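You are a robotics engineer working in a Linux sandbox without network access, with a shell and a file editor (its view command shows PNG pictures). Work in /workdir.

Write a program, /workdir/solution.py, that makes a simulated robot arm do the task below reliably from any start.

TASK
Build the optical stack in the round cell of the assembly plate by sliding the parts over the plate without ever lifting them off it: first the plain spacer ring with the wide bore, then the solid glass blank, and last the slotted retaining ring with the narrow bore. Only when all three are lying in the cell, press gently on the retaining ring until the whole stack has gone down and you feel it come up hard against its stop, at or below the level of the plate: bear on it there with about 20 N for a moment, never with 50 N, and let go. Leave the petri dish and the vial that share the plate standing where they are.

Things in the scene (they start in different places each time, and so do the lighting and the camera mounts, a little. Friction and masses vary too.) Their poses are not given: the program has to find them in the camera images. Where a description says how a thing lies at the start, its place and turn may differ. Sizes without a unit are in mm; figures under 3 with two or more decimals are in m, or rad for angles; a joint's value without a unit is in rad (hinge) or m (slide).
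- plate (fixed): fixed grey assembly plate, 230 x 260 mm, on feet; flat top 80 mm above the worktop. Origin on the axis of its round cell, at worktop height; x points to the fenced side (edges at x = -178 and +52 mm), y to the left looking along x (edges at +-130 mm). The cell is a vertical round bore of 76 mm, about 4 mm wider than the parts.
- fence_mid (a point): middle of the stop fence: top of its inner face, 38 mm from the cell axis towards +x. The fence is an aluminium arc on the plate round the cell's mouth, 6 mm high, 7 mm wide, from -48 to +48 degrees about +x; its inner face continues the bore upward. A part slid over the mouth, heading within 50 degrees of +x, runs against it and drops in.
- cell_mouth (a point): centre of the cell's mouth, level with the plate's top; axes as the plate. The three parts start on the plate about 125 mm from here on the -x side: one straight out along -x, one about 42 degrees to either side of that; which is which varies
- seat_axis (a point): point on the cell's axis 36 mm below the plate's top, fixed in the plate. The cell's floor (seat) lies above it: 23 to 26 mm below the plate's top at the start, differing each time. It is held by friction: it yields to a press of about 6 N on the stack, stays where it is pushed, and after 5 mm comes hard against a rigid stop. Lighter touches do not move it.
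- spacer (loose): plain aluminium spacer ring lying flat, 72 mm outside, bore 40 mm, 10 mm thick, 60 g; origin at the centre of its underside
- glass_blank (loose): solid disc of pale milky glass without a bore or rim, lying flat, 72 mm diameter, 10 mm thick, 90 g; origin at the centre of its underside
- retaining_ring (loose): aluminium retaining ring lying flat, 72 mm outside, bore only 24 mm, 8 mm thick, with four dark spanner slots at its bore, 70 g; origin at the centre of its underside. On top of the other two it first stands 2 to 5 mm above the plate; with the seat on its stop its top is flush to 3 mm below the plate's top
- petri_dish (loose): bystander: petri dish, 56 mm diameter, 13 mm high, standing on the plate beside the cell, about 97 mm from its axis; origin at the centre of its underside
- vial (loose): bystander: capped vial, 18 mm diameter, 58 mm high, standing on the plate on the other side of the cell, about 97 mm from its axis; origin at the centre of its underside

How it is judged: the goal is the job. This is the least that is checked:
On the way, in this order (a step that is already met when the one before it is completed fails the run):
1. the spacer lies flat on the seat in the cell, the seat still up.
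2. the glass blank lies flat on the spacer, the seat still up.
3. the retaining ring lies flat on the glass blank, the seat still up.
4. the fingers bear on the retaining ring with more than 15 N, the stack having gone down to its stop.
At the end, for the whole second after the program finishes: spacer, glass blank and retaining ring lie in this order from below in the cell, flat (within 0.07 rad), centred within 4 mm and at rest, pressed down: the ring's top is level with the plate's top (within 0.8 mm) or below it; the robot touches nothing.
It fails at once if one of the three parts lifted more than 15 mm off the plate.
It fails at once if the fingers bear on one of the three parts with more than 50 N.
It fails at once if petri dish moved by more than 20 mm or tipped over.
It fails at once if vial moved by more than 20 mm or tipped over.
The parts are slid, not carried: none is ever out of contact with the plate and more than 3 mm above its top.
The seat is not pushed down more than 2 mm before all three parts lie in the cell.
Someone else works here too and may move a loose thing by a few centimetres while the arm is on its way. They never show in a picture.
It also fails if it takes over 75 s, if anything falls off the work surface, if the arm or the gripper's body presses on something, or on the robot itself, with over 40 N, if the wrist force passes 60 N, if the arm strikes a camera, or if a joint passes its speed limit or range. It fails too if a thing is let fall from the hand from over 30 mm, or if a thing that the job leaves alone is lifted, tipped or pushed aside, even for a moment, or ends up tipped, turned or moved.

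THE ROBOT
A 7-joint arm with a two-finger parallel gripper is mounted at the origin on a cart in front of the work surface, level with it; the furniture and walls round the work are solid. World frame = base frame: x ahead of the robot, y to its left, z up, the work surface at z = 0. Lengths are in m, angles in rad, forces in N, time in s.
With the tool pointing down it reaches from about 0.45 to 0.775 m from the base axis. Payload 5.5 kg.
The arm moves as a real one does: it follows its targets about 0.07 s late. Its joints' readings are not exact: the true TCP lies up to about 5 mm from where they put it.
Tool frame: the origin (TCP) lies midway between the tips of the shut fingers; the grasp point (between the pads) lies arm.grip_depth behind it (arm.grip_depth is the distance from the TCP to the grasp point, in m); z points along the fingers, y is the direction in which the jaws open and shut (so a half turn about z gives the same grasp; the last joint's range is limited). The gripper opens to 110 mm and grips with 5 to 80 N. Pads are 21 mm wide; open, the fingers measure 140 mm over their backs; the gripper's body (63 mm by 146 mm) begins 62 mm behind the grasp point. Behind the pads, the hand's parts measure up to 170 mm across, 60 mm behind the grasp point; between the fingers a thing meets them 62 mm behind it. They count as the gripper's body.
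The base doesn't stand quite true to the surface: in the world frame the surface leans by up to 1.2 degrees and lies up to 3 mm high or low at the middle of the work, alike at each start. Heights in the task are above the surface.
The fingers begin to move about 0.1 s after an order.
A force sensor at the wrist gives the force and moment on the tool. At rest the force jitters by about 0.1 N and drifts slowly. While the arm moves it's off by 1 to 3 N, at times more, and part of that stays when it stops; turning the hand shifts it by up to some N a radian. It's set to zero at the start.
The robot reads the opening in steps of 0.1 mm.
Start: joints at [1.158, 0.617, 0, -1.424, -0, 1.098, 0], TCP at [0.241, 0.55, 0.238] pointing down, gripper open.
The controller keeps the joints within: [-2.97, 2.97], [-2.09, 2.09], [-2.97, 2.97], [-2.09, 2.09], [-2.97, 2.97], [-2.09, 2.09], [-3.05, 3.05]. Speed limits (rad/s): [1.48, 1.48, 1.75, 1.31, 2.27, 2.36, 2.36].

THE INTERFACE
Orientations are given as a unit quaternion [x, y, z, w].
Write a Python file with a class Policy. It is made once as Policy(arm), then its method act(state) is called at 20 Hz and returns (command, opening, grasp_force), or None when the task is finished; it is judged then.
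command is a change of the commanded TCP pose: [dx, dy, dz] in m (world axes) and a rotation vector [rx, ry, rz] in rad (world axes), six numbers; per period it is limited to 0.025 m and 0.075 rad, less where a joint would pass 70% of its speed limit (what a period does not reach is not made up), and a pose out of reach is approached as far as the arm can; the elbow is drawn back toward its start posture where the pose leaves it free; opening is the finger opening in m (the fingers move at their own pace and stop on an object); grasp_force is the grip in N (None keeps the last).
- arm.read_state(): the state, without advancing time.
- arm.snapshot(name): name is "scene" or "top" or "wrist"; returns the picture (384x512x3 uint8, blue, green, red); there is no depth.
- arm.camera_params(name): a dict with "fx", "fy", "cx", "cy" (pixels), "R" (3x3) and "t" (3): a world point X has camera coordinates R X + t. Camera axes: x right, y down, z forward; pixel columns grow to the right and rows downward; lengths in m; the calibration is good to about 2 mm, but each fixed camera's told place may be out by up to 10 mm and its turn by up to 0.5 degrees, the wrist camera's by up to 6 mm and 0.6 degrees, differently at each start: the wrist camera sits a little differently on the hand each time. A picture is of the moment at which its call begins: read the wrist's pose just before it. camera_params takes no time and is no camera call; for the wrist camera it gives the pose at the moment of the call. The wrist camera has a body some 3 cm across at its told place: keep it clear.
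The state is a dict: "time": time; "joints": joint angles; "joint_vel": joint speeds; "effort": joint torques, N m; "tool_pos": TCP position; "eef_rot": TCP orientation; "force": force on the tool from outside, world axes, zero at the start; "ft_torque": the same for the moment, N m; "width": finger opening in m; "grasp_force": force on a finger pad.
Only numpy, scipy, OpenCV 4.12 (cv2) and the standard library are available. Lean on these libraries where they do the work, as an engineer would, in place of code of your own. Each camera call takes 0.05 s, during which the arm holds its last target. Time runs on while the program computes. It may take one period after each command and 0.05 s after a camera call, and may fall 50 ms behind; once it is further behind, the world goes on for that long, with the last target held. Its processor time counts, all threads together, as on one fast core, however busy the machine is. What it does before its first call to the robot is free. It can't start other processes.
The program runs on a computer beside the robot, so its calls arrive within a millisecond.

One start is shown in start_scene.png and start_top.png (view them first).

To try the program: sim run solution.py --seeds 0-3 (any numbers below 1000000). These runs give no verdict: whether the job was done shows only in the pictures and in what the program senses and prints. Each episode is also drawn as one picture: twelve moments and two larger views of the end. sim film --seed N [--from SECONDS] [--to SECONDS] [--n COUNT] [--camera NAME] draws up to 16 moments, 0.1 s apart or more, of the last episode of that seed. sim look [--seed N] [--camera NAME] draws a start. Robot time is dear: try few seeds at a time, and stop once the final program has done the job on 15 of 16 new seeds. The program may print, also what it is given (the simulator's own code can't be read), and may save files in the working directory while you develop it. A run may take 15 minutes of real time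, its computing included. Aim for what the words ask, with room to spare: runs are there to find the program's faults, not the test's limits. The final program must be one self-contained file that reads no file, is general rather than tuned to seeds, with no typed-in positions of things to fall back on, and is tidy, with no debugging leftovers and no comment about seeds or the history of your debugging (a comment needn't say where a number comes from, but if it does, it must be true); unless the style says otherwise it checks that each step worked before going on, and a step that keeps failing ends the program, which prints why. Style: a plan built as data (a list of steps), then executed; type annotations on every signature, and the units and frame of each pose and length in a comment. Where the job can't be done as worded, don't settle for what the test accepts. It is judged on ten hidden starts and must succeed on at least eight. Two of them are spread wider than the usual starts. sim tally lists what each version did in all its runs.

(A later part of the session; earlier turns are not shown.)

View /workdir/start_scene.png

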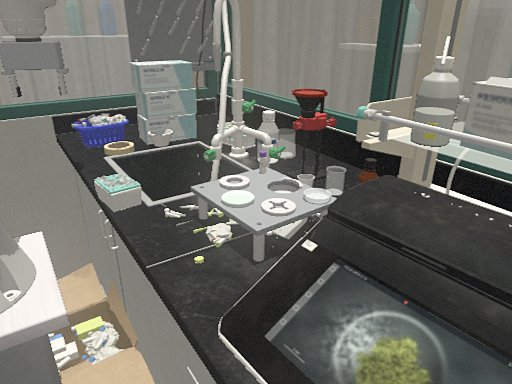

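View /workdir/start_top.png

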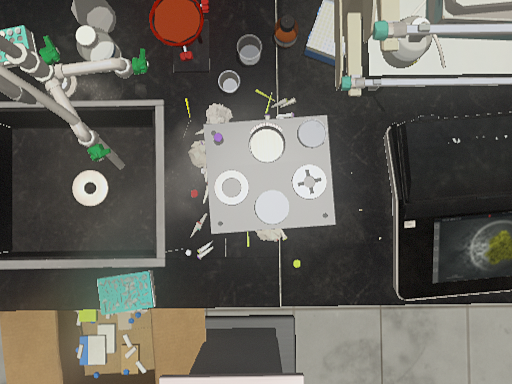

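```bash
cd /workdir; cat > solution.py <<'E'
"""Slide a spacer, a glass blank and a retaining ring into a cell, then press the stack home.

The top camera finds the plate roughly. Wrist pictures and one touch on the plate then fix the
plate's pose and the wrist camera's mount together. Each part is pushed, never gripped, in the
cradle made by the two half-open fingers.

Units are m, rad, N and s, and pixels in pictures. Frames:
  world   the robot's base frame, as the joint readings give it
  plate   origin at the centre of the cell's mouth, x towards the fence, z up out of the plate
  tool    origin at the TCP, z along the fingers, y along the jaws' travel
  camera  x right, y down, z forward
A transform called a_from_b takes coordinates in frame b to frame a.
A "stance" is (x, y, z, heading) in the plate frame: the TCP's place, z being the height of the
finger tips, and the direction (rad, from +x) in which the cradle and the wrist camera face.
"""
from __future__ import annotations

from dataclasses import dataclass
from itertools import product
from typing import Any, Callable, Iterator

import cv2
import numpy as np
from scipy.optimize import least_squares
from scipy.spatial.transform import RigidTransform, Rotation

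Array = np.ndarray
Motion = Iterator[Array]  # one command per period: shift (m) and rotation vector (rad), world axes

PERIOD = 0.05  # s
TIME_LIMIT = 71.0  # s, after which no step is begun

# The scene; lengths in m, plate frame unless said otherwise.
PLATE_HEIGHT = 0.080  # plate's top, nominal, world z
PLATE_LOW = np.array([-0.178, -0.130])  # corner (x, y)
PLATE_HIGH = np.array([0.052, 0.130])  # opposite corner (x, y)
CELL_RADIUS = 0.038
FENCE_ARC = np.radians(48.0)  # rad to either side of +x
PART_RADIUS = 0.036
DISH_RADIUS, DISH_HEIGHT = 0.028, 0.013
VIAL_RADIUS, VIAL_HEIGHT = 0.009, 0.058
FLUSH = 0.0008  # highest z of the ring's top that counts as level with the plate

# The robot; lengths in m.
PAD_HALF_WIDTH = 0.0105  # along tool x
FINGER_THICKNESS = 0.015  # along tool y
FINGER_LENGTH = 0.0745  # TCP to the gripper's body, along tool z
BODY_HALF_SIZE = (0.0315, 0.085)  # along tool x, y
WRIST_LENGTH = 0.284  # TCP to the wrist's centre, along tool z
INNER_REACH = 0.432  # least distance of the wrist's centre from the base axis
TRANSIT_RADIUS, TRANSIT_HEIGHT = 0.46, 0.27  # TCP on its way in: from the base axis, world z

# The work; lengths in m, plate frame.
WIDE_OPENING, CRADLE_OPENING, PRESS_OPENING = 0.110, 0.038, 0.028
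CRADLE_DEPTH = PAD_HALF_WIDTH + np.sqrt(PART_RADIUS**2 - CRADLE_OPENING**2 / 4)  # TCP to part's axis
PUSH_HEIGHT = 0.003  # finger tips while they push
HOVER_HEIGHT = 0.022  # finger tips while they pass over the parts
LANDING_GAP = 0.009  # left between fingers and part as the fingers come down
STAGING_DISTANCE = 0.055  # from the cell's axis, where a part is measured before it drops in
OVERRUN = 0.002  # past the cell's axis, where a part meets the fence
SURVEY = np.array([-0.085, 0.0, 0.165, 0.0])  # stance from which the whole plate shows
CALIBRATION_STANCES = (
    np.array([-0.070, -0.030, 0.165, 0.6]),
    np.array([-0.060, 0.030, 0.085, -0.6]),
    SURVEY,
)
GRIP_FORCE = 20.0  # N, holds the fingers at their opening
PRESS_FORCE = 20.0  # N


@dataclass(frozen=True)
class Part:
    name: str
    thickness: float  # m
    bore: float  # radius, m; 0 for none
    top_in_cell: tuple[float, float]  # z range of its top face, seat up, m, plate frame


SPACER = Part("spacer", 0.010, 0.020, (-0.016, -0.013))
GLASS = Part("glass blank", 0.010, 0.0, (-0.006, -0.003))
RING = Part("retaining ring", 0.008, 0.012, (0.002, 0.005))
PARTS = (SPACER, GLASS, RING)


class StepFailed(Exception):
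    """A step did not have the effect it should have."""


def direction(heading: float | Array) -> Array:
    """Unit vector(s) (x, y) at the given angle(s), rad, from +x."""
    return np.stack([np.cos(heading), np.sin(heading)], axis=-1)


def transform(vector: Array) -> RigidTransform:
    """Transform from a shift (m) followed by a rotation vector (rad), six numbers."""
    return RigidTransform.from_components(vector[:3], Rotation.from_rotvec(vector[3:]))


# ---------------------------------------------------------------------------------- vision


@dataclass(frozen=True)
class Outline:
    """Points on the edges of a thing, with level unit normals from the light side to the dark."""

    points: Array  # (n, 3), m, plate frame
    normals: Array  # (n, 3), plate frame


def circle(radius: float, centre: Array | tuple[float, float, float] = (0.0, 0.0, 0.0)) -> Outline:
    """Rim of a level, light disc; radius and centre in m, plate frame."""
    angles = np.linspace(-np.pi, np.pi, 90, endpoint=False)
    normals = np.column_stack([direction(angles), np.zeros_like(angles)])
    return Outline(np.asarray(centre) + radius * normals, normals)


def plate_outline() -> Outline:
    """The plate's four edges and the unfenced part of the cell's mouth."""
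    mouth = circle(CELL_RADIUS)
    unfenced = mouth.normals[:, 0] < np.cos(FENCE_ARC + 0.25)
    points, normals = [mouth.points[unfenced]], [-mouth.normals[unfenced]]
    for axis, (corner, sign) in product((0, 1), ((PLATE_LOW, -1.0), (PLATE_HIGH, 1.0))):
        edge = np.linspace([*PLATE_LOW, 0.0], [*PLATE_HIGH, 0.0], 62)[1:-1]
        edge[:, axis] = corner[axis]
        points.append(edge)
        normals.append(np.tile(sign * np.eye(3)[axis], (len(edge), 1)))
    return Outline(np.vstack(points), np.vstack(normals))


PLATE_OUTLINE = plate_outline()


class Picture:
    """One camera picture, with the camera's told pose and a mask of the usable pixels."""

    def __init__(self, image: Array, params: dict[str, Any]) -> None:
        # The logarithm gives an edge much the same strength in light and in shadow.
        self.log_image = cv2.GaussianBlur(np.log(image.astype(np.float32) + 25.0), (0, 0), 0.8)
        self.focal = np.array([params["fx"], params["fy"]])  # pixels
        self.centre = np.array([params["cx"], params["cy"]])  # pixels
        self.camera_from_world = RigidTransform.from_components(
            params["t"], Rotation.from_matrix(params["R"]))
        self.usable = np.zeros(image.shape[:2], np.uint8)
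        self.usable[4:-4, 4:-4] = 1

    def pixels(self, camera_from_frame: RigidTransform, points: Array) -> Array:
        """Pixels (n, 2) of points (n, 3; m) given in some frame."""
        seen = camera_from_frame.apply(points)
        return self.centre + self.focal * seen[:, :2] / seen[:, 2:]

    def mask_hand(self, camera_from_tool: RigidTransform, opening: float) -> None:
        """Mark the pixels covered by the gripper, open by `opening` (m), as unusable."""
        margin = 0.003  # m
        inner, outer = opening / 2 - margin, opening / 2 + FINGER_THICKNESS + margin
        width, (body_x, body_y) = PAD_HALF_WIDTH + margin, np.add(BODY_HALF_SIZE, margin)
        boxes = [((-width, width), (side * inner, side * outer), (-FINGER_LENGTH, margin))
                 for side in (-1, 1)]  # ranges of x, y, z, m, tool frame
        boxes.append(((-body_x, body_x), (-body_y, body_y), (-0.11, margin - FINGER_LENGTH)))
        for box in boxes:
            corners = self.pixels(camera_from_tool, np.array(list(product(*box))))
            cv2.fillConvexPoly(self.usable, cv2.convexHull(corners.astype(np.int32)), 0)

    def shows(self, pixels: Array) -> Array:
        """Whether each of the pixels (..., 2) is usable."""
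        grid = np.atleast_2d(pixels).astype(np.float32).reshape(len(pixels), -1, 2)
        return cv2.remap(self.usable, grid, None, cv2.INTER_NEAREST).reshape(pixels.shape[:-1]) > 0

    def find_edges(self, camera_from_plate: RigidTransform, outline: Outline, reach: float,
                   signed: bool = True) -> EdgeHits:
        """Seek the outline's edges within `reach` pixels; `signed` asks for light-to-dark ones."""
        step, least_slope = 0.25, 0.012  # pixels; log brightness per pixel
        at = self.pixels(camera_from_plate, outline.points)
        along = self.pixels(camera_from_plate,
                            outline.points + 1e-4 * np.cross([0, 0, 1], outline.normals)) - at
        across = np.column_stack([-along[:, 1], along[:, 0]])
        across /= np.linalg.norm(across, axis=1, keepdims=True)
        offsets = np.arange(-reach, reach + step / 2, step)
        grid = (at[:, None] + offsets[:, None] * across[:, None]).astype(np.float32)
        half = (0.5 * across[:, None]).astype(np.float32)
        drop = (cv2.remap(self.log_image, grid - half, None, cv2.INTER_CUBIC)
                - cv2.remap(self.log_image, grid + half, None, cv2.INTER_CUBIC))
        slope = drop.mean(axis=2) if signed else np.abs(drop).mean(axis=2)
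        middle = slope[:, 1:-1]
        peaks = (middle >= slope[:, :-2]) & (middle > slope[:, 2:]) & (middle > least_slope)
        merit = peaks * np.sqrt(np.abs(middle)) * np.exp(-(offsets[1:-1] / reach) ** 2)
        visible = self.shows(grid).all(axis=1)
        found = visible & peaks.any(axis=1)
        hits = at + offsets[1:-1][merit.argmax(axis=1), None] * across
        return EdgeHits(self, outline.points[found], hits[found], across[found], int(visible.sum()))


@dataclass(frozen=True)
class EdgeHits:
    """Points of an outline, paired with the edge pixels found for them."""

    picture: Picture
    points: Array  # (n, 3), m, plate frame
    pixels: Array  # (n, 2)
    normals: Array  # (n, 2), unit, in the picture
    sought: int  # how many points of the outline were in view

    def misfit(self, camera_from_plate: RigidTransform, shift: Array | float = 0.0) -> Array:
        """Distances (pixels) from the edges, with the points moved by `shift` (m, plate frame)."""
        at = self.picture.pixels(camera_from_plate, self.points + shift)
        return np.sum((at - self.pixels) * self.normals, axis=1)


class PlanView:
    """A picture redrawn on a level plane of some frame, in which outlines are then sought."""

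    def __init__(self, picture: Picture, camera_from_frame: RigidTransform, low: Array, high: Array,
                 height: float, pitch: float) -> None:
        """Cover (x, y) from `low` to `high` at z = `height` with cells of `pitch`; all in m."""
        self.pitch = pitch
        self.places = np.stack(np.meshgrid(*(np.arange(a, b, pitch) for a, b in zip(low, high))), -1)
        flat = self.places.reshape(-1, 2)
        grid = picture.pixels(camera_from_frame, np.column_stack([flat, np.full(len(flat), height)]))
        grid = grid.reshape(self.places.shape).astype(np.float32)
        self.image = cv2.remap(picture.log_image, grid, None, cv2.INTER_LINEAR)
        self.visible = picture.shows(grid)
        dx, dy = (cv2.Sobel(self.image, -1, *order, scale=0.125) for order in ((1, 0), (0, 1)))
        xx, yy, xy = (dx * dx).mean(axis=2), (dy * dy).mean(axis=2), (dx * dy).mean(axis=2)
        weight = self.visible / (xx + yy + np.float32(0.012**2))
        self.field = ((xx - yy) * weight, 2 * xy * weight)  # cos and sin of twice the edges' angle

    def score(self, outline: Outline, turn: float = 0.0) -> Array:
        """For each place, how well (up to 1) the outline fits there when turned by `turn` (rad)."""
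        points = Rotation.from_euler("z", turn).apply(outline.points)[:, :2]
        cells = np.rint(points / self.pitch).astype(int)
        half = np.abs(cells).max()
        angles = 2 * (np.arctan2(outline.normals[:, 1], outline.normals[:, 0]) + turn)
        total = np.zeros(self.visible.shape, np.float32)
        for field, weights in zip(self.field, direction(angles).T):
            kernel = np.zeros((2 * half + 1, 2 * half + 1), np.float32)
            np.add.at(kernel, (cells[:, 1] + half, cells[:, 0] + half), weights / len(cells))
            total += cv2.filter2D(field, -1, kernel, borderType=cv2.BORDER_CONSTANT)
        return total

    def best(self, score: Array) -> tuple[float, Array]:
        """The highest score and its place (x, y), m, in the view's frame."""
        index = np.unravel_index(score.argmax(), score.shape)
        return float(score[index]), self.places[index]

    def near(self, place: Array, radius: float) -> Array:
        """Mask of the cells within `radius` (m) of `place` (x, y; m, the view's frame)."""
        return np.linalg.norm(self.places - place, axis=2) < radius


def match_plate(view: PlanView, turns: Array, height: float) -> RigidTransform:
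    """Pose in the view's frame of the plate, at z = `height` (m) and one of the `turns` (rad)."""
    matches = [view.best(view.score(PLATE_OUTLINE, turn)) for turn in turns]
    index = int(np.argmax([score for score, _ in matches]))
    score, place = matches[index]
    if score < 0.3:
        raise StepFailed(f"no plate in the picture (best match {score:.2f})")
    return transform(np.array([*place, height, 0.0, 0.0, turns[index]]))


class Scene:
    """What is known of the plate, the things on it and the wrist camera's mount."""

    def __init__(self) -> None:
        self.world_from_plate = RigidTransform.identity()
        self.mount = RigidTransform.identity()  # true camera frame from told camera frame
        self.parts: dict[Part, Array] = {}  # axes (x, y) of the parts on the plate, m, plate frame
        self.bystanders: list[tuple[Array, float]] = []  # axis (x, y) and radius, m, plate frame

    def camera_from_plate(self, picture: Picture) -> RigidTransform:
        return self.mount * picture.camera_from_world * self.world_from_plate

    def plan_view(self, picture: Picture, height: float, margin: float = 0.03,
                  pitch: float = 0.001) -> PlanView:
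        """The plate and a `margin` round it at z = `height`; all in m, plate frame."""
        return PlanView(picture, self.camera_from_plate(picture), PLATE_LOW - margin,
                        PLATE_HIGH + margin, height, pitch)

    def find_plate(self, picture: Picture) -> None:
        """Find the plate roughly, anywhere within the arm's reach, in a top-camera picture."""
        low, high = np.array([0.25, -0.42]), np.array([0.90, 0.42])  # (x, y), m, world frame
        view = PlanView(picture, picture.camera_from_world, low, high, PLATE_HEIGHT, 0.003)
        self.world_from_plate = match_plate(view, np.radians(np.arange(-60, 61, 2)), PLATE_HEIGHT)

    def refind_plate(self, picture: Picture) -> None:
        """Correct the rough pose of the plate with a wrist picture."""
        view = self.plan_view(picture, 0.0, margin=0.05, pitch=0.002)
        self.world_from_plate *= match_plate(view, np.radians(np.arange(-3, 4)), 0.0)

    def fit_plate(self, pictures: list[Picture], reaches: tuple[float, ...],
                  touch: Array | None = None) -> None:
        """Fit plate pose and camera mount to wrist pictures, seeking edges within each of `reaches`
        (pixels) in turn, and to a point touched on the plate (m, world frame) if there is one."""
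        mount_spread = np.repeat([0.004, 0.007], 3)  # m, rad

        def residuals(x: Array, hits: list[EdgeHits]) -> Array:
            plate, mount = self.world_from_plate * transform(x[:6]), transform(x[6:])
            rows = [h.misfit(mount * h.picture.camera_from_world * plate) for h in hits]
            rows.append(x[6:] / mount_spread)
            if touch is not None:
                rows.append(np.full(10, plate.inv().apply(touch)[2] / 0.001))
            return np.concatenate(rows)

        for reach in reaches:
            hits = [p.find_edges(self.camera_from_plate(p), PLATE_OUTLINE, reach) for p in pictures]
            start = np.r_[np.zeros(6), self.mount.translation, self.mount.rotation.as_rotvec()]
            fit = least_squares(residuals, start, args=(hits,), loss="soft_l1", f_scale=0.4,
                                x_scale="jac", ftol=1e-4, max_nfev=30)
            self.world_from_plate *= transform(fit.x[:6])
            self.mount = transform(fit.x[6:])
        share = np.sum(np.abs(fit.fun) < 1.0) / max(sum(h.sought for h in hits), 1)
        if share < 0.5 or np.linalg.norm(self.mount.translation) > 0.014:
            raise StepFailed(f"the plate's edges do not fit the pictures ({share:.0%} of them do)")

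    def fit_disc(self, picture: Picture, guess: Array, in_cell: bool) -> tuple[Array, float]:
        """Centre of a part's top face (m, plate frame), starting from `guess`, and the share of
        its visible rim that fits. The height is measured too for a part in the cell."""
        camera_from_plate = self.camera_from_plate(picture)
        free = np.eye(3)[:3 if in_cell else 2]

        def residuals(x: Array, hits: EdgeHits) -> Array:
            return hits.misfit(camera_from_plate, x @ free)

        centre = guess
        for reach in (5.0, 3.0, 2.0):
            hits = picture.find_edges(camera_from_plate, circle(PART_RADIUS, centre), reach, in_cell)
            if len(hits.points) < 20:
                return centre, 0.0
            fit = least_squares(residuals, np.zeros(len(free)), args=(hits,), loss="soft_l1",
                                f_scale=0.4, x_scale=0.001, ftol=1e-4)
            centre = centre + fit.x @ free
        return centre, float(np.sum(np.abs(fit.fun) < 1.0) / hits.sought)

    def see_parts(self, picture: Picture, expected: list[Part]) -> dict[Part, Array]:
        """Axes (x, y; m, plate frame) of those expected parts that show, told apart by their bores."""
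        view = self.plan_view(picture, SPACER.thickness)
        rims = view.score(circle(PART_RADIUS)) * ~view.near(np.zeros(2), CELL_RADIUS)
        bores = {part: view.score(circle(part.bore)) for part in PARTS if part.bore}
        seen: dict[Part, Array] = {}
        for _ in expected:
            score, place = view.best(rims)
            rims[view.near(place, 1.6 * PART_RADIUS)] = 0.0
            if score < 0.4 or view.visible[view.near(place, SPACER.bore)].mean() < 0.75:
                continue
            likeness = {part: float(fit[view.near(place, 0.0025)].max()) for part, fit in bores.items()}
            likeness[GLASS] = 0.3
            part = max(likeness, key=likeness.get)
            if part in expected and part not in seen:
                seen[part] = self.fit_disc(picture, np.r_[place, part.thickness], False)[0][:2]
        self.parts.update(seen)
        return seen

    def see_bystanders(self, picture: Picture) -> None:
        """Find the dish by its rim and the vial by its round cap, the one coloured thing there."""
        view = self.plan_view(picture, DISH_HEIGHT)
        score = view.score(circle(DISH_RADIUS))
        for place in (np.zeros(2), *self.parts.values()):
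            score[view.near(place, PART_RADIUS + DISH_RADIUS / 2)] = 0.0
        dish = view.best(score)
        view = self.plan_view(picture, VIAL_HEIGHT, margin=0.005)
        colour = cv2.blur(np.ptp(view.image, axis=2), (13, 13))
        vial = view.best(view.score(circle(VIAL_RADIUS)) * colour)
        self.bystanders = [(dish[1], DISH_RADIUS), (vial[1], VIAL_RADIUS)]

    def room(self, places: Array, radius: float, ignore: Part | None = None) -> tuple[Array, Array]:
        """Gaps (m) from discs of `radius` at `places` (n, 2; m, plate frame) to the nearest part
        and to the nearest bystander."""
        def gaps(things: list[tuple[Array, float]]) -> Array:
            each = [np.linalg.norm(places - at, axis=1) - size - radius for at, size in things]
            return np.min([np.ones(len(places)), *each], axis=0)

        others = [(at, PART_RADIUS) for part, at in self.parts.items() if part != ignore]
        return gaps(others), gaps(self.bystanders)


# -------------------------------------------------------------------------------- planning


def route_to_cell(start: Array, control: Array) -> Array:
    """Rows of (x, y, heading), m and rad, plate frame, on a Bezier curve ending on the cell's axis."""
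    t = np.linspace(0.0, 1.0, 100)[:, None]
    places = (1 - t) ** 2 * start + 2 * t * (1 - t) * control
    tangents = (1 - t) * (control - start) - t * control
    return np.column_stack([places, np.unwrap(np.arctan2(tangents[:, 1], tangents[:, 0]))])


def pushing_stances(route: Array, cradle: Array) -> Array:
    """Stances that keep a part on a route; `cradle` is its axis (ahead, left) of the TCP, m."""
    headings = route[:, 2]
    places = route[:, :2] - cradle[0] * direction(headings) - cradle[1] * direction(headings + np.pi / 2)
    return np.column_stack([places, np.full(len(route), PUSH_HEIGHT), headings])


def plan_route(scene: Scene, part: Part) -> Array:
    """The straightest route (see route_to_cell) on which part and fingers keep clear of the rest."""
    start = scene.parts[part]
    sideways = np.array([-start[1], start[0]])
    finger_radius, finger_y = 0.013, (CRADLE_OPENING + FINGER_THICKNESS) / 2  # m
    routes, costs = [], []
    for along, bend in product((0.3, 0.5, 0.7), np.linspace(-0.5, 0.5, 21)):
        route = route_to_cell(start, along * start + bend * sideways)
        part_gap, bystander_gap = scene.room(route[:, :2], PART_RADIUS, part)
        fingers = np.vstack([
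            pushing_stances(rows, np.array([depth, side * finger_y]))[:, :2]
            for rows, depth in ((route[:1], CRADLE_DEPTH + LANDING_GAP), (route[::4], CRADLE_DEPTH))
            for side in (-1, 1)])
        finger_gap, finger_bystander_gap = scene.room(fingers, finger_radius, part)
        edge_gap = np.minimum(route[:, :2] - PLATE_LOW, PLATE_HIGH - route[:, :2]).min()
        if finger_gap[:2].min() < 0.002 or min(bystander_gap.min(), finger_bystander_gap.min()) < 0.001:
            continue
        routes.append(route)
        costs.append(0.01 * bend**2 + 0.001 * abs(along - 0.5)
                     + np.maximum(0.005 - part_gap, 0.0).mean() + max(-part_gap.min(), 0.0)
                     + max(0.004 - finger_gap.min(), 0.0)
                     + 3 * max(0.008 - min(bystander_gap.min(), finger_bystander_gap.min()), 0.0)
                     + 3 * max(0.020 - edge_gap, 0.0)
                     + 0.03 * max(abs(route[-1, 2]) - FENCE_ARC + 0.1, 0.0))
    if not routes:
        raise StepFailed(f"no clear way to push the {part.name} to the cell")
    return routes[int(np.argmin(costs))]


def plan_touch(scene: Scene, radius: float) -> Array:
    """A bare spot (x, y; m, plate frame) behind the cell for finger tips of `radius` (m)."""
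    spots = np.array(list(product(np.arange(-0.10, -0.02, 0.003), np.arange(-0.07, 0.07, 0.003))))
    mouth_gap = np.linalg.norm(spots, axis=1) - CELL_RADIUS - radius / 2
    gap = np.min([mouth_gap, *scene.room(spots, radius)], axis=0)
    if gap.max() < 0.004:
        raise StepFailed("no bare spot on the plate to touch")
    return spots[np.argmax(np.minimum(gap, 0.012) - 0.02 * np.abs(spots[:, 1]))]


# ---------------------------------------------------------------------------------- motion


class Hand:
    """Moves the hand between stances, feels with it and looks with its camera."""

    def __init__(self, arm: Any, scene: Scene) -> None:
        self.arm, self.scene = arm, scene
        self.state: dict[str, Any] = arm.read_state()
        self.target = self.measured()  # commanded world_from_tool
        self.opening = WIDE_OPENING  # commanded, m
        self.force_zero = np.zeros(3)  # N, world axes

    def measured(self) -> RigidTransform:
        """The present world_from_tool."""
        return RigidTransform.from_components(self.state["tool_pos"],
                                              Rotation.from_quat(self.state["eef_rot"]))

    def pose(self, stance: Array) -> RigidTransform:
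        """world_from_tool at a stance. Near the base, the hand leans forward to stay in reach."""
        plate = self.scene.world_from_plate
        place = plate.apply(stance[:3])[:2]
        ahead = plate.rotation.apply([*direction(stance[3]), 0.0])[:2] @ place
        shortfall = np.sqrt(max(ahead**2 + INNER_REACH**2 - place @ place, 0.0)) - abs(ahead)
        lean = np.arcsin(np.clip(shortfall / WRIST_LENGTH, 0.0, 0.5))
        tcp = stance[:3] + [0.0, 0.0, PAD_HALF_WIDTH * np.sin(lean)]
        return plate * RigidTransform.from_components(
            tcp, Rotation.from_euler("ZY", [stance[3], np.pi + lean]))

    def stance(self, world_from_tool: RigidTransform) -> Array:
        """The stance of a tool pose."""
        tool = self.scene.world_from_plate.inv() * world_from_tool
        ahead = tool.rotation.apply([-1.0, 0.0, 0.0])
        return np.r_[tool.translation - [0.0, 0.0, PAD_HALF_WIDTH * abs(ahead[2])],
                     np.arctan2(ahead[1], ahead[0])]

    def height(self) -> float:
        """The present z of the finger tips, m, plate frame."""
        return float(self.stance(self.measured())[2])

    def load(self) -> Array:
        """Force on the tool since the last tare, N, world axes."""
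        return self.state["force"] - self.force_zero

    def command(self, pose: RigidTransform) -> Array:
        """The command that makes `pose` (world_from_tool) the target."""
        change = np.r_[pose.translation - self.target.translation,
                       (pose.rotation * self.target.rotation.inv()).as_rotvec()]
        self.target = pose
        return change

    def rise(self, distance: float) -> Array:
        """The command that moves the target by `distance` (m) along the plate's z."""
        shift = self.scene.world_from_plate.rotation.apply([0.0, 0.0, distance])
        return self.command(RigidTransform.from_translation(shift) * self.target)

    def wait(self, duration: float) -> Motion:
        """Hold still for `duration` (s)."""
        for _ in range(round(duration / PERIOD)):
            yield np.zeros(6)

    def settle(self) -> Motion:
        """Wait until arm and fingers are at rest, then tare the force."""
        yield from self.wait(0.1)
        for _ in range(30):
            if (np.abs(self.state["joint_vel"]).max() < 0.006
                    and abs(self.state["width"] - self.opening) < 0.002):
                break
            yield np.zeros(6)
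        self.force_zero = np.array(self.state["force"])

    def follow(self, stances: Array, speed: float, limit: float = 15.0) -> Motion:
        """Move through the stances at up to `speed` (m/s), easing in and out. Fails, after backing
        off, if the load passes `limit` (N)."""
        path = np.vstack([self.stance(self.target), stances])
        turning_radius = 0.2  # m of travel that take as long as one rad of turn
        legs = np.linalg.norm(np.diff(path, axis=0) * [1, 1, 1, turning_radius * min(speed / 0.2, 1)], axis=1)
        marks = np.r_[0.0, np.cumsum(legs)]
        ramp = np.hanning(9)
        cruise = np.ones(max(int(np.ceil(marks[-1] / (speed * PERIOD))), 1))
        progress = np.cumsum(np.convolve(cruise, ramp[1:-1]))
        trail = [self.target]
        for mark in marks[-1] * progress / progress[-1]:
            if (load := np.linalg.norm(self.load())) > limit:
                for pose in trail[-3:-6:-1] or trail[:1]:
                    yield self.command(pose)
                raise StepFailed(f"the hand met something ({load:.0f} N)")
            trail.append(self.pose(np.array([np.interp(mark, marks, column) for column in path.T])))
            yield self.command(trail[-1])

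    def go(self, *stances: Array, speed: float = 0.25) -> Motion:
        """Move through free space to rest at the last stance, making up any motion not followed."""
        for _ in range(3):
            yield from self.follow(np.array(stances), speed)
            yield from self.settle()
            miss = self.target.inv() * self.measured()
            if np.linalg.norm(miss.translation) < 0.0005 and miss.rotation.magnitude() < 0.005:
                return
            self.target, stances = self.measured(), stances[-1:]
        raise StepFailed("the arm does not reach its target")

    def above(self) -> Array:
        """The stance straight above the present one from which the fingers clear the parts."""
        stance = self.stance(self.target)
        stance[2] = max(stance[2], HOVER_HEIGHT)
        return stance

    def feel_down(self, speed: float, force: float, floor: float) -> Motion:
        """Creep down at `speed` (m/s) until pushed up by `force` (N); fail at z = `floor` (m, plate)."""
        while self.load()[2] < force:
            if self.height() < floor:
                raise StepFailed(f"nothing resists with {force:.0f} N down to {floor * 1e3:.0f} mm")
            yield self.rise(-speed * PERIOD)

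    def look(self) -> Picture:
        """A wrist picture, with the hand masked."""
        self.state = self.arm.read_state()
        params = self.arm.camera_params("wrist")
        picture = Picture(self.arm.snapshot("wrist"), params)
        picture.mask_hand(self.camera_from_tool(picture.camera_from_world), self.state["width"])
        return picture

    def camera_from_tool(self, camera_from_world: RigidTransform) -> RigidTransform:
        """The wrist camera's corrected mount, given its present told pose."""
        return self.scene.mount * camera_from_world * self.measured()


# ----------------------------------------------------------------------------------- steps


@dataclass(frozen=True)
class Step:
    title: str
    action: Callable[..., Motion]  # raises StepFailed unless it has worked
    arguments: tuple[Part, ...] = ()
    tries: int = 3


class Job:
    """The steps of the task. Each checks its own result and may be run again if it fails."""

    def __init__(self, arm: Any) -> None:
        self.arm = arm
        self.scene = Scene()
        self.hand = Hand(arm, self.scene)
        self.loose = list(PARTS)  # parts not yet in the cell
        self.plate_pictures: list[Picture] = []
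        self.last_push: Array | None = None  # stances that take the cradled part to the cell's axis
        self.stack_top = np.zeros(3)  # centre of the stack's top face, m, plate frame
        self.camera_offset = np.zeros(2)  # wrist camera (ahead, left) of the TCP, m

    def find_plate(self) -> Motion:
        """Find the plate with the top camera."""
        yield from self.hand.wait(PERIOD)
        params = self.arm.camera_params("top")
        self.scene.find_plate(Picture(self.arm.snapshot("top"), params))

    def approach(self) -> Motion:
        """Swing in on an arc near the base, inside the things that stand on the bench."""
        hand, plate = self.hand, self.scene.world_from_plate
        start, goal = hand.stance(hand.target), CALIBRATION_STANCES[0]
        ends = plate.apply([start[:3], goal[:3]])
        azimuths = np.linspace(*np.arctan2(ends[:, 1], ends[:, 0]), 12)
        radii = np.interp(np.arange(12), [0, 4, 8, 11], [np.hypot(*ends[0, :2]), TRANSIT_RADIUS,
                                                         TRANSIT_RADIUS, np.hypot(*ends[1, :2])])
        heights = np.interp(np.arange(12), [0, 3, 8, 11], [ends[0, 2], TRANSIT_HEIGHT, TRANSIT_HEIGHT, ends[1, 2]])
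        arc = plate.inv().apply(np.column_stack([radii[:, None] * direction(azimuths), heights]))
        yield from hand.go(*np.column_stack([arc, np.linspace(start[3], goal[3], 12)]), speed=0.3)

    def calibrate(self) -> Motion:
        """Fit the plate and the camera's mount to pictures taken with the hand turned."""
        self.plate_pictures = []
        for stance in CALIBRATION_STANCES:
            if self.plate_pictures or abs(self.hand.stance(self.hand.target)[3] - stance[3]) > 0.1:
                yield from self.hand.go(stance)
            self.plate_pictures.append(self.hand.look())
            if len(self.plate_pictures) == 1:
                self.scene.refind_plate(self.plate_pictures[0])
                self.scene.fit_plate(self.plate_pictures, (7.0, 3.0))
        self.scene.fit_plate(self.plate_pictures, (12.0, 5.0, 2.5))
        camera = self.hand.camera_from_tool(self.plate_pictures[-1].camera_from_world).inv()
        self.camera_offset = camera.translation[:2] * [-1.0, 1.0]

    def survey(self) -> Motion:
        """Look over the whole plate and find everything that is loose on it."""
        hand = self.hand
        if np.linalg.norm(hand.stance(hand.target) - SURVEY) > 0.02:
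            yield from hand.go(hand.above(), SURVEY)
        picture = hand.look()
        seen = self.scene.see_parts(picture, self.loose)
        if missing := [part.name for part in self.loose if part not in seen]:
            raise StepFailed(f"cannot see the {' or the '.join(missing)}")
        self.scene.see_bystanders(picture)

    def touch_plate(self) -> Motion:
        """Feel the plate's height with the shut fingers."""
        hand, tip_radius = self.hand, 0.018  # m
        yield from self.survey()
        spot = plan_touch(self.scene, tip_radius)
        hand.opening = 0.0
        yield from hand.go(np.r_[spot, SPACER.thickness + 0.007, 0.0])
        yield from hand.feel_down(0.004, 2.0, -0.012)
        touch = hand.measured().translation
        yield hand.rise(0.002)
        hand.opening = CRADLE_OPENING
        yield from self.survey()
        if self.scene.room(spot[None], tip_radius)[0][0] < -0.004:
            raise StepFailed("a part has been moved onto the spot that was touched")
        self.scene.fit_plate(self.plate_pictures, (2.5,), touch)

    def slide_to_mouth(self, part: Part) -> Motion:
        """Put the fingers down behind the part and push it to just short of the cell."""
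        hand, scene = self.hand, self.scene
        hand.opening = CRADLE_OPENING
        yield from self.survey()
        route = plan_route(scene, part)
        for _ in range(4):
            landing = pushing_stances(route[:1], np.array([CRADLE_DEPTH + LANDING_GAP, 0.0]))[0]
            yield from hand.go(np.r_[landing[:2], HOVER_HEIGHT, landing[3]])
            before = dict(scene.parts)
            seen = scene.see_parts(hand.look(), self.loose)
            if part not in seen:
                raise StepFailed(f"the {part.name} is no longer in front of the fingers")
            if all(np.linalg.norm(at - before[each]) < 0.004 for each, at in seen.items()):
                break
            route = plan_route(scene, part)
        else:
            raise StepFailed("the parts do not stay where they were seen")
        yield from hand.follow(landing[None], 0.025, limit=5.0)

        staged = max(int(np.sum(np.linalg.norm(route[:, :2], axis=1) > STAGING_DISTANCE)), 8)
        yield from hand.follow(pushing_stances(route[:staged], np.array([CRADLE_DEPTH, 0.0])), 0.05, limit=8.0)
        yield from hand.settle()
        centre, share = scene.fit_disc(hand.look(), np.r_[route[staged - 1, :2], part.thickness], False)
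        stance = hand.stance(hand.measured())
        cradle = direction(stance[3] + np.array([0.0, np.pi / 2])) @ (centre[:2] - stance[:2])
        if share < 0.5 or np.linalg.norm(cradle - [CRADLE_DEPTH, 0.0]) > 0.005:
            raise StepFailed(f"the {part.name} has not followed the fingers")
        self.last_push = pushing_stances(route[staged:], cradle)

    def drop_in(self, part: Part) -> Motion:
        """Push the part over the mouth as far as the fence, and see that it lies in the cell."""
        hand = self.hand
        stances, self.last_push = self.last_push, None
        if stances is None:  # it hangs in the mouth: push it square at the fence
            stances = pushing_stances(route_to_cell(np.array([-0.025, 0.0]), np.array([-0.0125, 0.0])),
                                      np.array([CRADLE_DEPTH, 0.0]))
            yield from hand.go(hand.above(), np.r_[stances[0, :2], HOVER_HEIGHT, 0.0])
            yield from hand.follow(stances[:1], 0.025, limit=5.0)
        ahead = np.r_[direction(stances[-1, 3]), 0.0, 0.0]
        creep, creep_speed = 0.004, 0.005  # m, m/s
        yield from hand.follow(stances[np.linalg.norm(stances - stances[-1], axis=1) > creep], 0.03, limit=8.0)
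        for advance in np.arange(-creep, OVERRUN, creep_speed * PERIOD):
            if np.linalg.norm(hand.load()) > 4.0:
                break
            yield hand.command(hand.pose(stances[-1] + advance * ahead))
        yield from hand.follow((stances[-1] - 0.006 * ahead)[None], 0.05, limit=np.inf)
        yield from self.inspect(part, part.top_in_cell)
        self.loose.remove(part)
        del self.scene.parts[part]

    def inspect(self, part: Part, heights: tuple[float, float]) -> Motion:
        """Look down the cell's axis; the part's top must lie within `heights` (z, m, plate frame)."""
        hand, tolerance = self.hand, 0.002  # m
        yield from hand.go(hand.above(), np.r_[-self.camera_offset, HOVER_HEIGHT + 0.004, 0.0])
        centre, share = self.scene.fit_disc(hand.look(), np.array([0.0, 0.0, np.mean(heights)]), True)
        report = (f"top at {centre[2] * 1e3:+.1f} mm, {np.hypot(*centre[:2]) * 1e3:.1f} mm off the axis, "
                  f"{share:.0%} of its rim seen")
        if (share < 0.55 or np.hypot(*centre[:2]) > 0.0035
                or not heights[0] - tolerance < centre[2] < heights[1] + tolerance):
            raise StepFailed(f"the {part.name} does not lie flat in the cell ({report})")
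        print(f"{part.name} in the cell: {report}")
        self.stack_top = centre

    def press(self) -> Motion:
        """Press the stack down to its stop, bear on it there for a moment, and let go."""
        hand = self.hand
        gain, hold = 5e-5, 0.8  # m/s per N; s
        hand.opening = PRESS_OPENING
        yield from hand.go(hand.above(), np.r_[self.stack_top[:2], HOVER_HEIGHT, 0.0])
        yield from hand.go(np.r_[self.stack_top[:2], RING.top_in_cell[1] + 0.002, 0.0], speed=0.04)
        yield from hand.feel_down(0.003, 2.5, -0.005)
        first_touch = hand.height()
        yield from hand.feel_down(0.002, 11.0, -0.006)
        bearing: list[float] = []  # tip heights (m, plate frame) while the force is right
        for _ in range(round(5.0 / PERIOD)):
            error = hand.load()[2] - PRESS_FORCE
            bearing = [*bearing, hand.height()] if abs(error) < 2.5 else []
            if len(bearing) * PERIOD >= hold:
                break
            yield hand.rise(gain * error * PERIOD)
        force = hand.load()[2]
        yield from hand.follow(hand.above()[None], 0.05, limit=np.inf)
        if len(bearing) * PERIOD < hold or np.ptp(bearing) > 0.0003:
            raise StepFailed("the stack does not come up hard against its stop")
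        if bearing[-1] > FLUSH:
            raise StepFailed(f"the ring sticks {bearing[-1] * 1e3:.1f} mm above the plate")
        print(f"pressed from {first_touch * 1e3:+.1f} to {bearing[-1] * 1e3:+.1f} mm, with {force:.0f} N")

    def check_stack(self) -> Motion:
        """See that the ring has stayed down."""
        yield from self.inspect(RING, (-0.003, 0.0))

    def withdraw(self) -> Motion:
        """Take the hand up, clear of everything."""
        yield from self.hand.go(self.hand.above(), np.r_[SURVEY[:2], 0.08, 0.0])


PLAN = [
    Step("find the plate", Job.find_plate),
    Step("move over the plate", Job.approach, tries=1),
    Step("measure the plate", Job.calibrate),
    Step("touch the plate", Job.touch_plate),
    Step("slide the spacer to the cell", Job.slide_to_mouth, (SPACER,)),
    Step("drop the spacer in", Job.drop_in, (SPACER,)),
    Step("slide the glass blank to the cell", Job.slide_to_mouth, (GLASS,)),
    Step("drop the glass blank in", Job.drop_in, (GLASS,)),
    Step("slide the retaining ring to the cell", Job.slide_to_mouth, (RING,)),
    Step("drop the retaining ring in", Job.drop_in, (RING,)),
    Step("press the stack home", Job.press, tries=2),
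    Step("check the stack", Job.check_stack, tries=2),
    Step("withdraw", Job.withdraw, tries=1),
]


class Policy:
    """Runs PLAN, one command per call of act."""

    def __init__(self, arm: Any) -> None:
        self.job = Job(arm)
        self.commands = self.execute(PLAN)

    def execute(self, plan: list[Step]) -> Motion:
        hand = self.job.hand
        for step in plan:
            for attempt in range(1, step.tries + 1):
                if hand.state["time"] > TIME_LIMIT:
                    print(f"Stopped: no time left to {step.title}.")
                    return
                try:
                    yield from step.action(self.job, *step.arguments)
                    break
                except StepFailed as failure:
                    print(f"Try {attempt} to {step.title} failed: {failure}.")
                    yield from hand.follow(hand.above()[None], 0.08, limit=np.inf)
                    yield from hand.settle()
            else:
                print(f"Stopped: could not {step.title}.")
                return
        print(f"Done after {hand.state['time']:.1f} s.")

    def act(self, state: dict[str, Any]) -> tuple[Array, float, float] | None:
        self.job.hand.state = state
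        command = next(self.commands, None)
        return None if command is None else (command, self.job.hand.opening, GRIP_FORCE)
E
cat > t2.py <<'E'
import pickle,glob,time
from solution import *
import solution as S
np.set_printoptions(precision=2,suppress=True,linewidth=200)
for f in sorted(glob.glob('data/p0_*')):
    d=pickle.load(open(f,'rb')); t=time.process_time(); s=Scene(); p=Picture(d['top'],d['top_p']); s.find_plate(p); t=time.process_time()-t
    view = PlanView(p, p.camera_from_world, np.array([0.25, -0.42]), np.array([0.90, 0.42]), PLATE_HEIGHT, 0.003)
    sc=np.max([view.score(PLATE_OUTLINE,a) for a in np.radians(np.arange(-60,61,2))],0); b=view.best(sc); sc[view.near(b[1],.03)]=0
    print(s.world_from_plate.translation*1e3,np.degrees(s.world_from_plate.rotation.as_rotvec()[2]),t,b[0],sc.max())
for f in sorted(glob.glob('data/p1_*')):
    log,pics,b=pickle.load(open(f,'rb')); s=Scene(); s.world_from_plate=transform(np.array([b[2],b[3],.08,0,0,b[1]]))
    P=[]
    for tag,st,p,im in pics:
        q=Picture(im,p); q.mask_hand(q.camera_from_world*RigidTransform.from_components(st['tool_pos'],Rotation.from_quat(st['eef_rot'])),st['width']); P.append(q)
    def show(): print('plate',s.world_from_plate.translation*1e3,np.degrees(s.world_from_plate.rotation.as_rotvec()),'mount',s.mount.translation*1e3,np.degrees(s.mount.rotation.as_rotvec()),time.process_time()-t)
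    t=time.process_time(); s.refind_plate(P[0]); show(); s.fit_plate(P[:1],(7,3)); show()
    s.fit_plate([P[i] for i in (0,4,6,7)],(12,5,2.5)); show()
    s.fit_plate([P[i] for i in (0,4,6,7)],(2.5,),pics[3][1]['tool_pos']); show()
    out=[]
    for q,pp in zip(P,pics):
        t=time.process_time(); r=s.see_parts(q,list(PARTS)); print(pp[0],{k.name:v*1e3 for k,v in r.items()},time.process_time()-t)
        if pp[0]=='survey':
            s.see_bystanders(q); print(s.bystanders, plan_touch(s,.018)); t=time.process_time(); print([plan_route(s,p)[[0,-1],2] for p in PARTS],time.process_time()-t)
        im=pp[3].copy(); im[q.usable==0]//=2; im=cv2.resize(im,None,fx=2,fy=2)
        for o in [PLATE_OUTLINE]+[circle(.036,np.r_[v,k.thickness]) for k,v in r.items()]:
            for u in q.pixels(s.camera_from_plate(q),o.points): cv2.circle(im,tuple(np.rint(u*2+.5).astype(int).tolist()),1,(0,0,255),-1)
        out.append(im)
    cv2.imwrite('m.png',np.vstack([np.hstack([out[0],out[4]]),np.hstack([out[5],out[7]])]))
E
OMP_NUM_THREADS=1 python3 t2.py
```

View /workdir/m.png

```text
[640.  18.  80.] 14.0 0.4243658979999999 0.7970674633979797 0.50165087
[ 661. -153.   80.] -14.0 0.42463456099999997 0.9058809280395508 0.5917156
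[ 670. -123.   80.] -12.000000000000002 0.4141981490000002 0.8220639228820801 0.4573224
[547. -93.  80.] 2.0 0.45042774800000007 0.8560367226600647 0.43933457
[586. -54.  80.] -6.000000000000002 0.4669141449999996 0.7880946397781372 0.45240748
[631. -93.  80.] -4.0 0.47558180900000036 0.8109601140022278 0.5017716
[649. -96.  80.] -12.000000000000002 0.3849157940000003 0.759892463684082 0.44210368
[ 589. -117.   80.] -8.0 0.422803826 0.8449293971061707 0.423495
plate [548.54 -79.6   80.  ] [0. 0. 2.] mount [0. 0. 0.] [0. 0. 0.] 0.04649653300000001
plate [549.43 -80.63  85.59] [-0.15  0.26  2.04] mount [0. 0. 0.] [-0.  0.  0.] 0.11433678100000044
plate [549.69 -81.96  82.97] [-0.33  0.04  2.49] mount [ 1.15  1.06 -1.91] [-0.08 -0.57  0.35] 0.38297479100000054
plate [549.78 -81.92  81.05] [-0.29  0.12  2.47] mount [ 1.4   1.83 -3.62] [-0.04 -0.6   0.32] 0.45457900400000106
survey {'glass blank': array([-64.52, -62.91]), 'spacer': array([-88.38,  86.46]), 'retaining ring': array([-123.61,   -5.37])} 0.08875739299999985
[(array([0.01, 0.1 ]), 0.028), (array([ 0.01, -0.09]), 0.009)] [-0.06  0.01]
[array([-0.87, -0.67]), array([0.87, 0.67]), array([ 0.63, -0.23])] 0.04040929599999998
s2 {'glass blank': array([-64.53, -62.93]), 'spacer': array([-88.32,  86.37]), 'retaining ring': array([-122.98,   -5.62])} 0.09249735699999917
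low {'glass blank': array([-64.34, -62.76])} 0.0685169890000008
touch {} 0.05131010000000025
behind {'spacer': array([-89.14,  86.25]), 'retaining ring': array([-124.28,   -4.57])} 0.08472009699999994
behind {'retaining ring': array([-124.7 ,   -5.64])} 0.06734392799999966
behind {'glass blank': array([-64.83, -63.46]), 'retaining ring': array([-124.73,   -5.32])} 0.07741731999999857
cell {} 0.0513911199999999
plate [661.36 -97.59  80.  ] [  0.   0. -12.] mount [0. 0. 0.] [0. 0. 0.] 0.0445658420000008
plate [661.44 -96.79  79.07] [  0.47  -0.48 -11.89] mount [ 0. -0. -0.] [0. 0. 0.] 0.09231625700000023
plate [661.44 -96.79  79.07] [  0.47  -0.48 -11.89] mount [ 0. -0. -0.] [0. 0. 0.] 0.18765276799999953
plate [661.44 -96.79  79.07] [  0.47  -0.48 -11.89] mount [ 0. -0. -0.] [0. 0. 0.] 0.21356450799999926
survey {'glass blank': array([-92.68, -78.14]), 'spacer': array([-122.1 ,    1.21]), 'retaining ring': array([-89.69,  81.28])} 0.09048517499999953
[(array([0.02, 0.1 ]), 0.028), (array([ 0.02, -0.09]), 0.009)] [-0.06 -0.02]
[array([-0.01, -0.01]), array([0.7, 0.7]), array([-0.74, -0.74])] 0.042796618000000564
s2 {'glass blank': array([-92.55, -78.55]), 'retaining ring': array([-89.47,  80.44]), 'spacer': array([-122.03,    0.58])} 0.09300227800000016
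low {} 0.054213492000000585
touch {} 0.04924619600000035
behind {'retaining ring': array([-91.16,  81.09]), 'spacer': array([-122.24,    0.52])} 0.07712343900000107
behind {'spacer': array([-123.09,    0.36]), 'glass blank': array([-93.4 , -79.03]), 'retaining ring': array([-89.83,  79.8 ])} 0.09229373699999854
behind {'glass blank': array([-93.28, -79.94]), 'spacer': array([-122.44,   -0.08])} 0.0782854309999994
cell {} 0.04675789300000055
```

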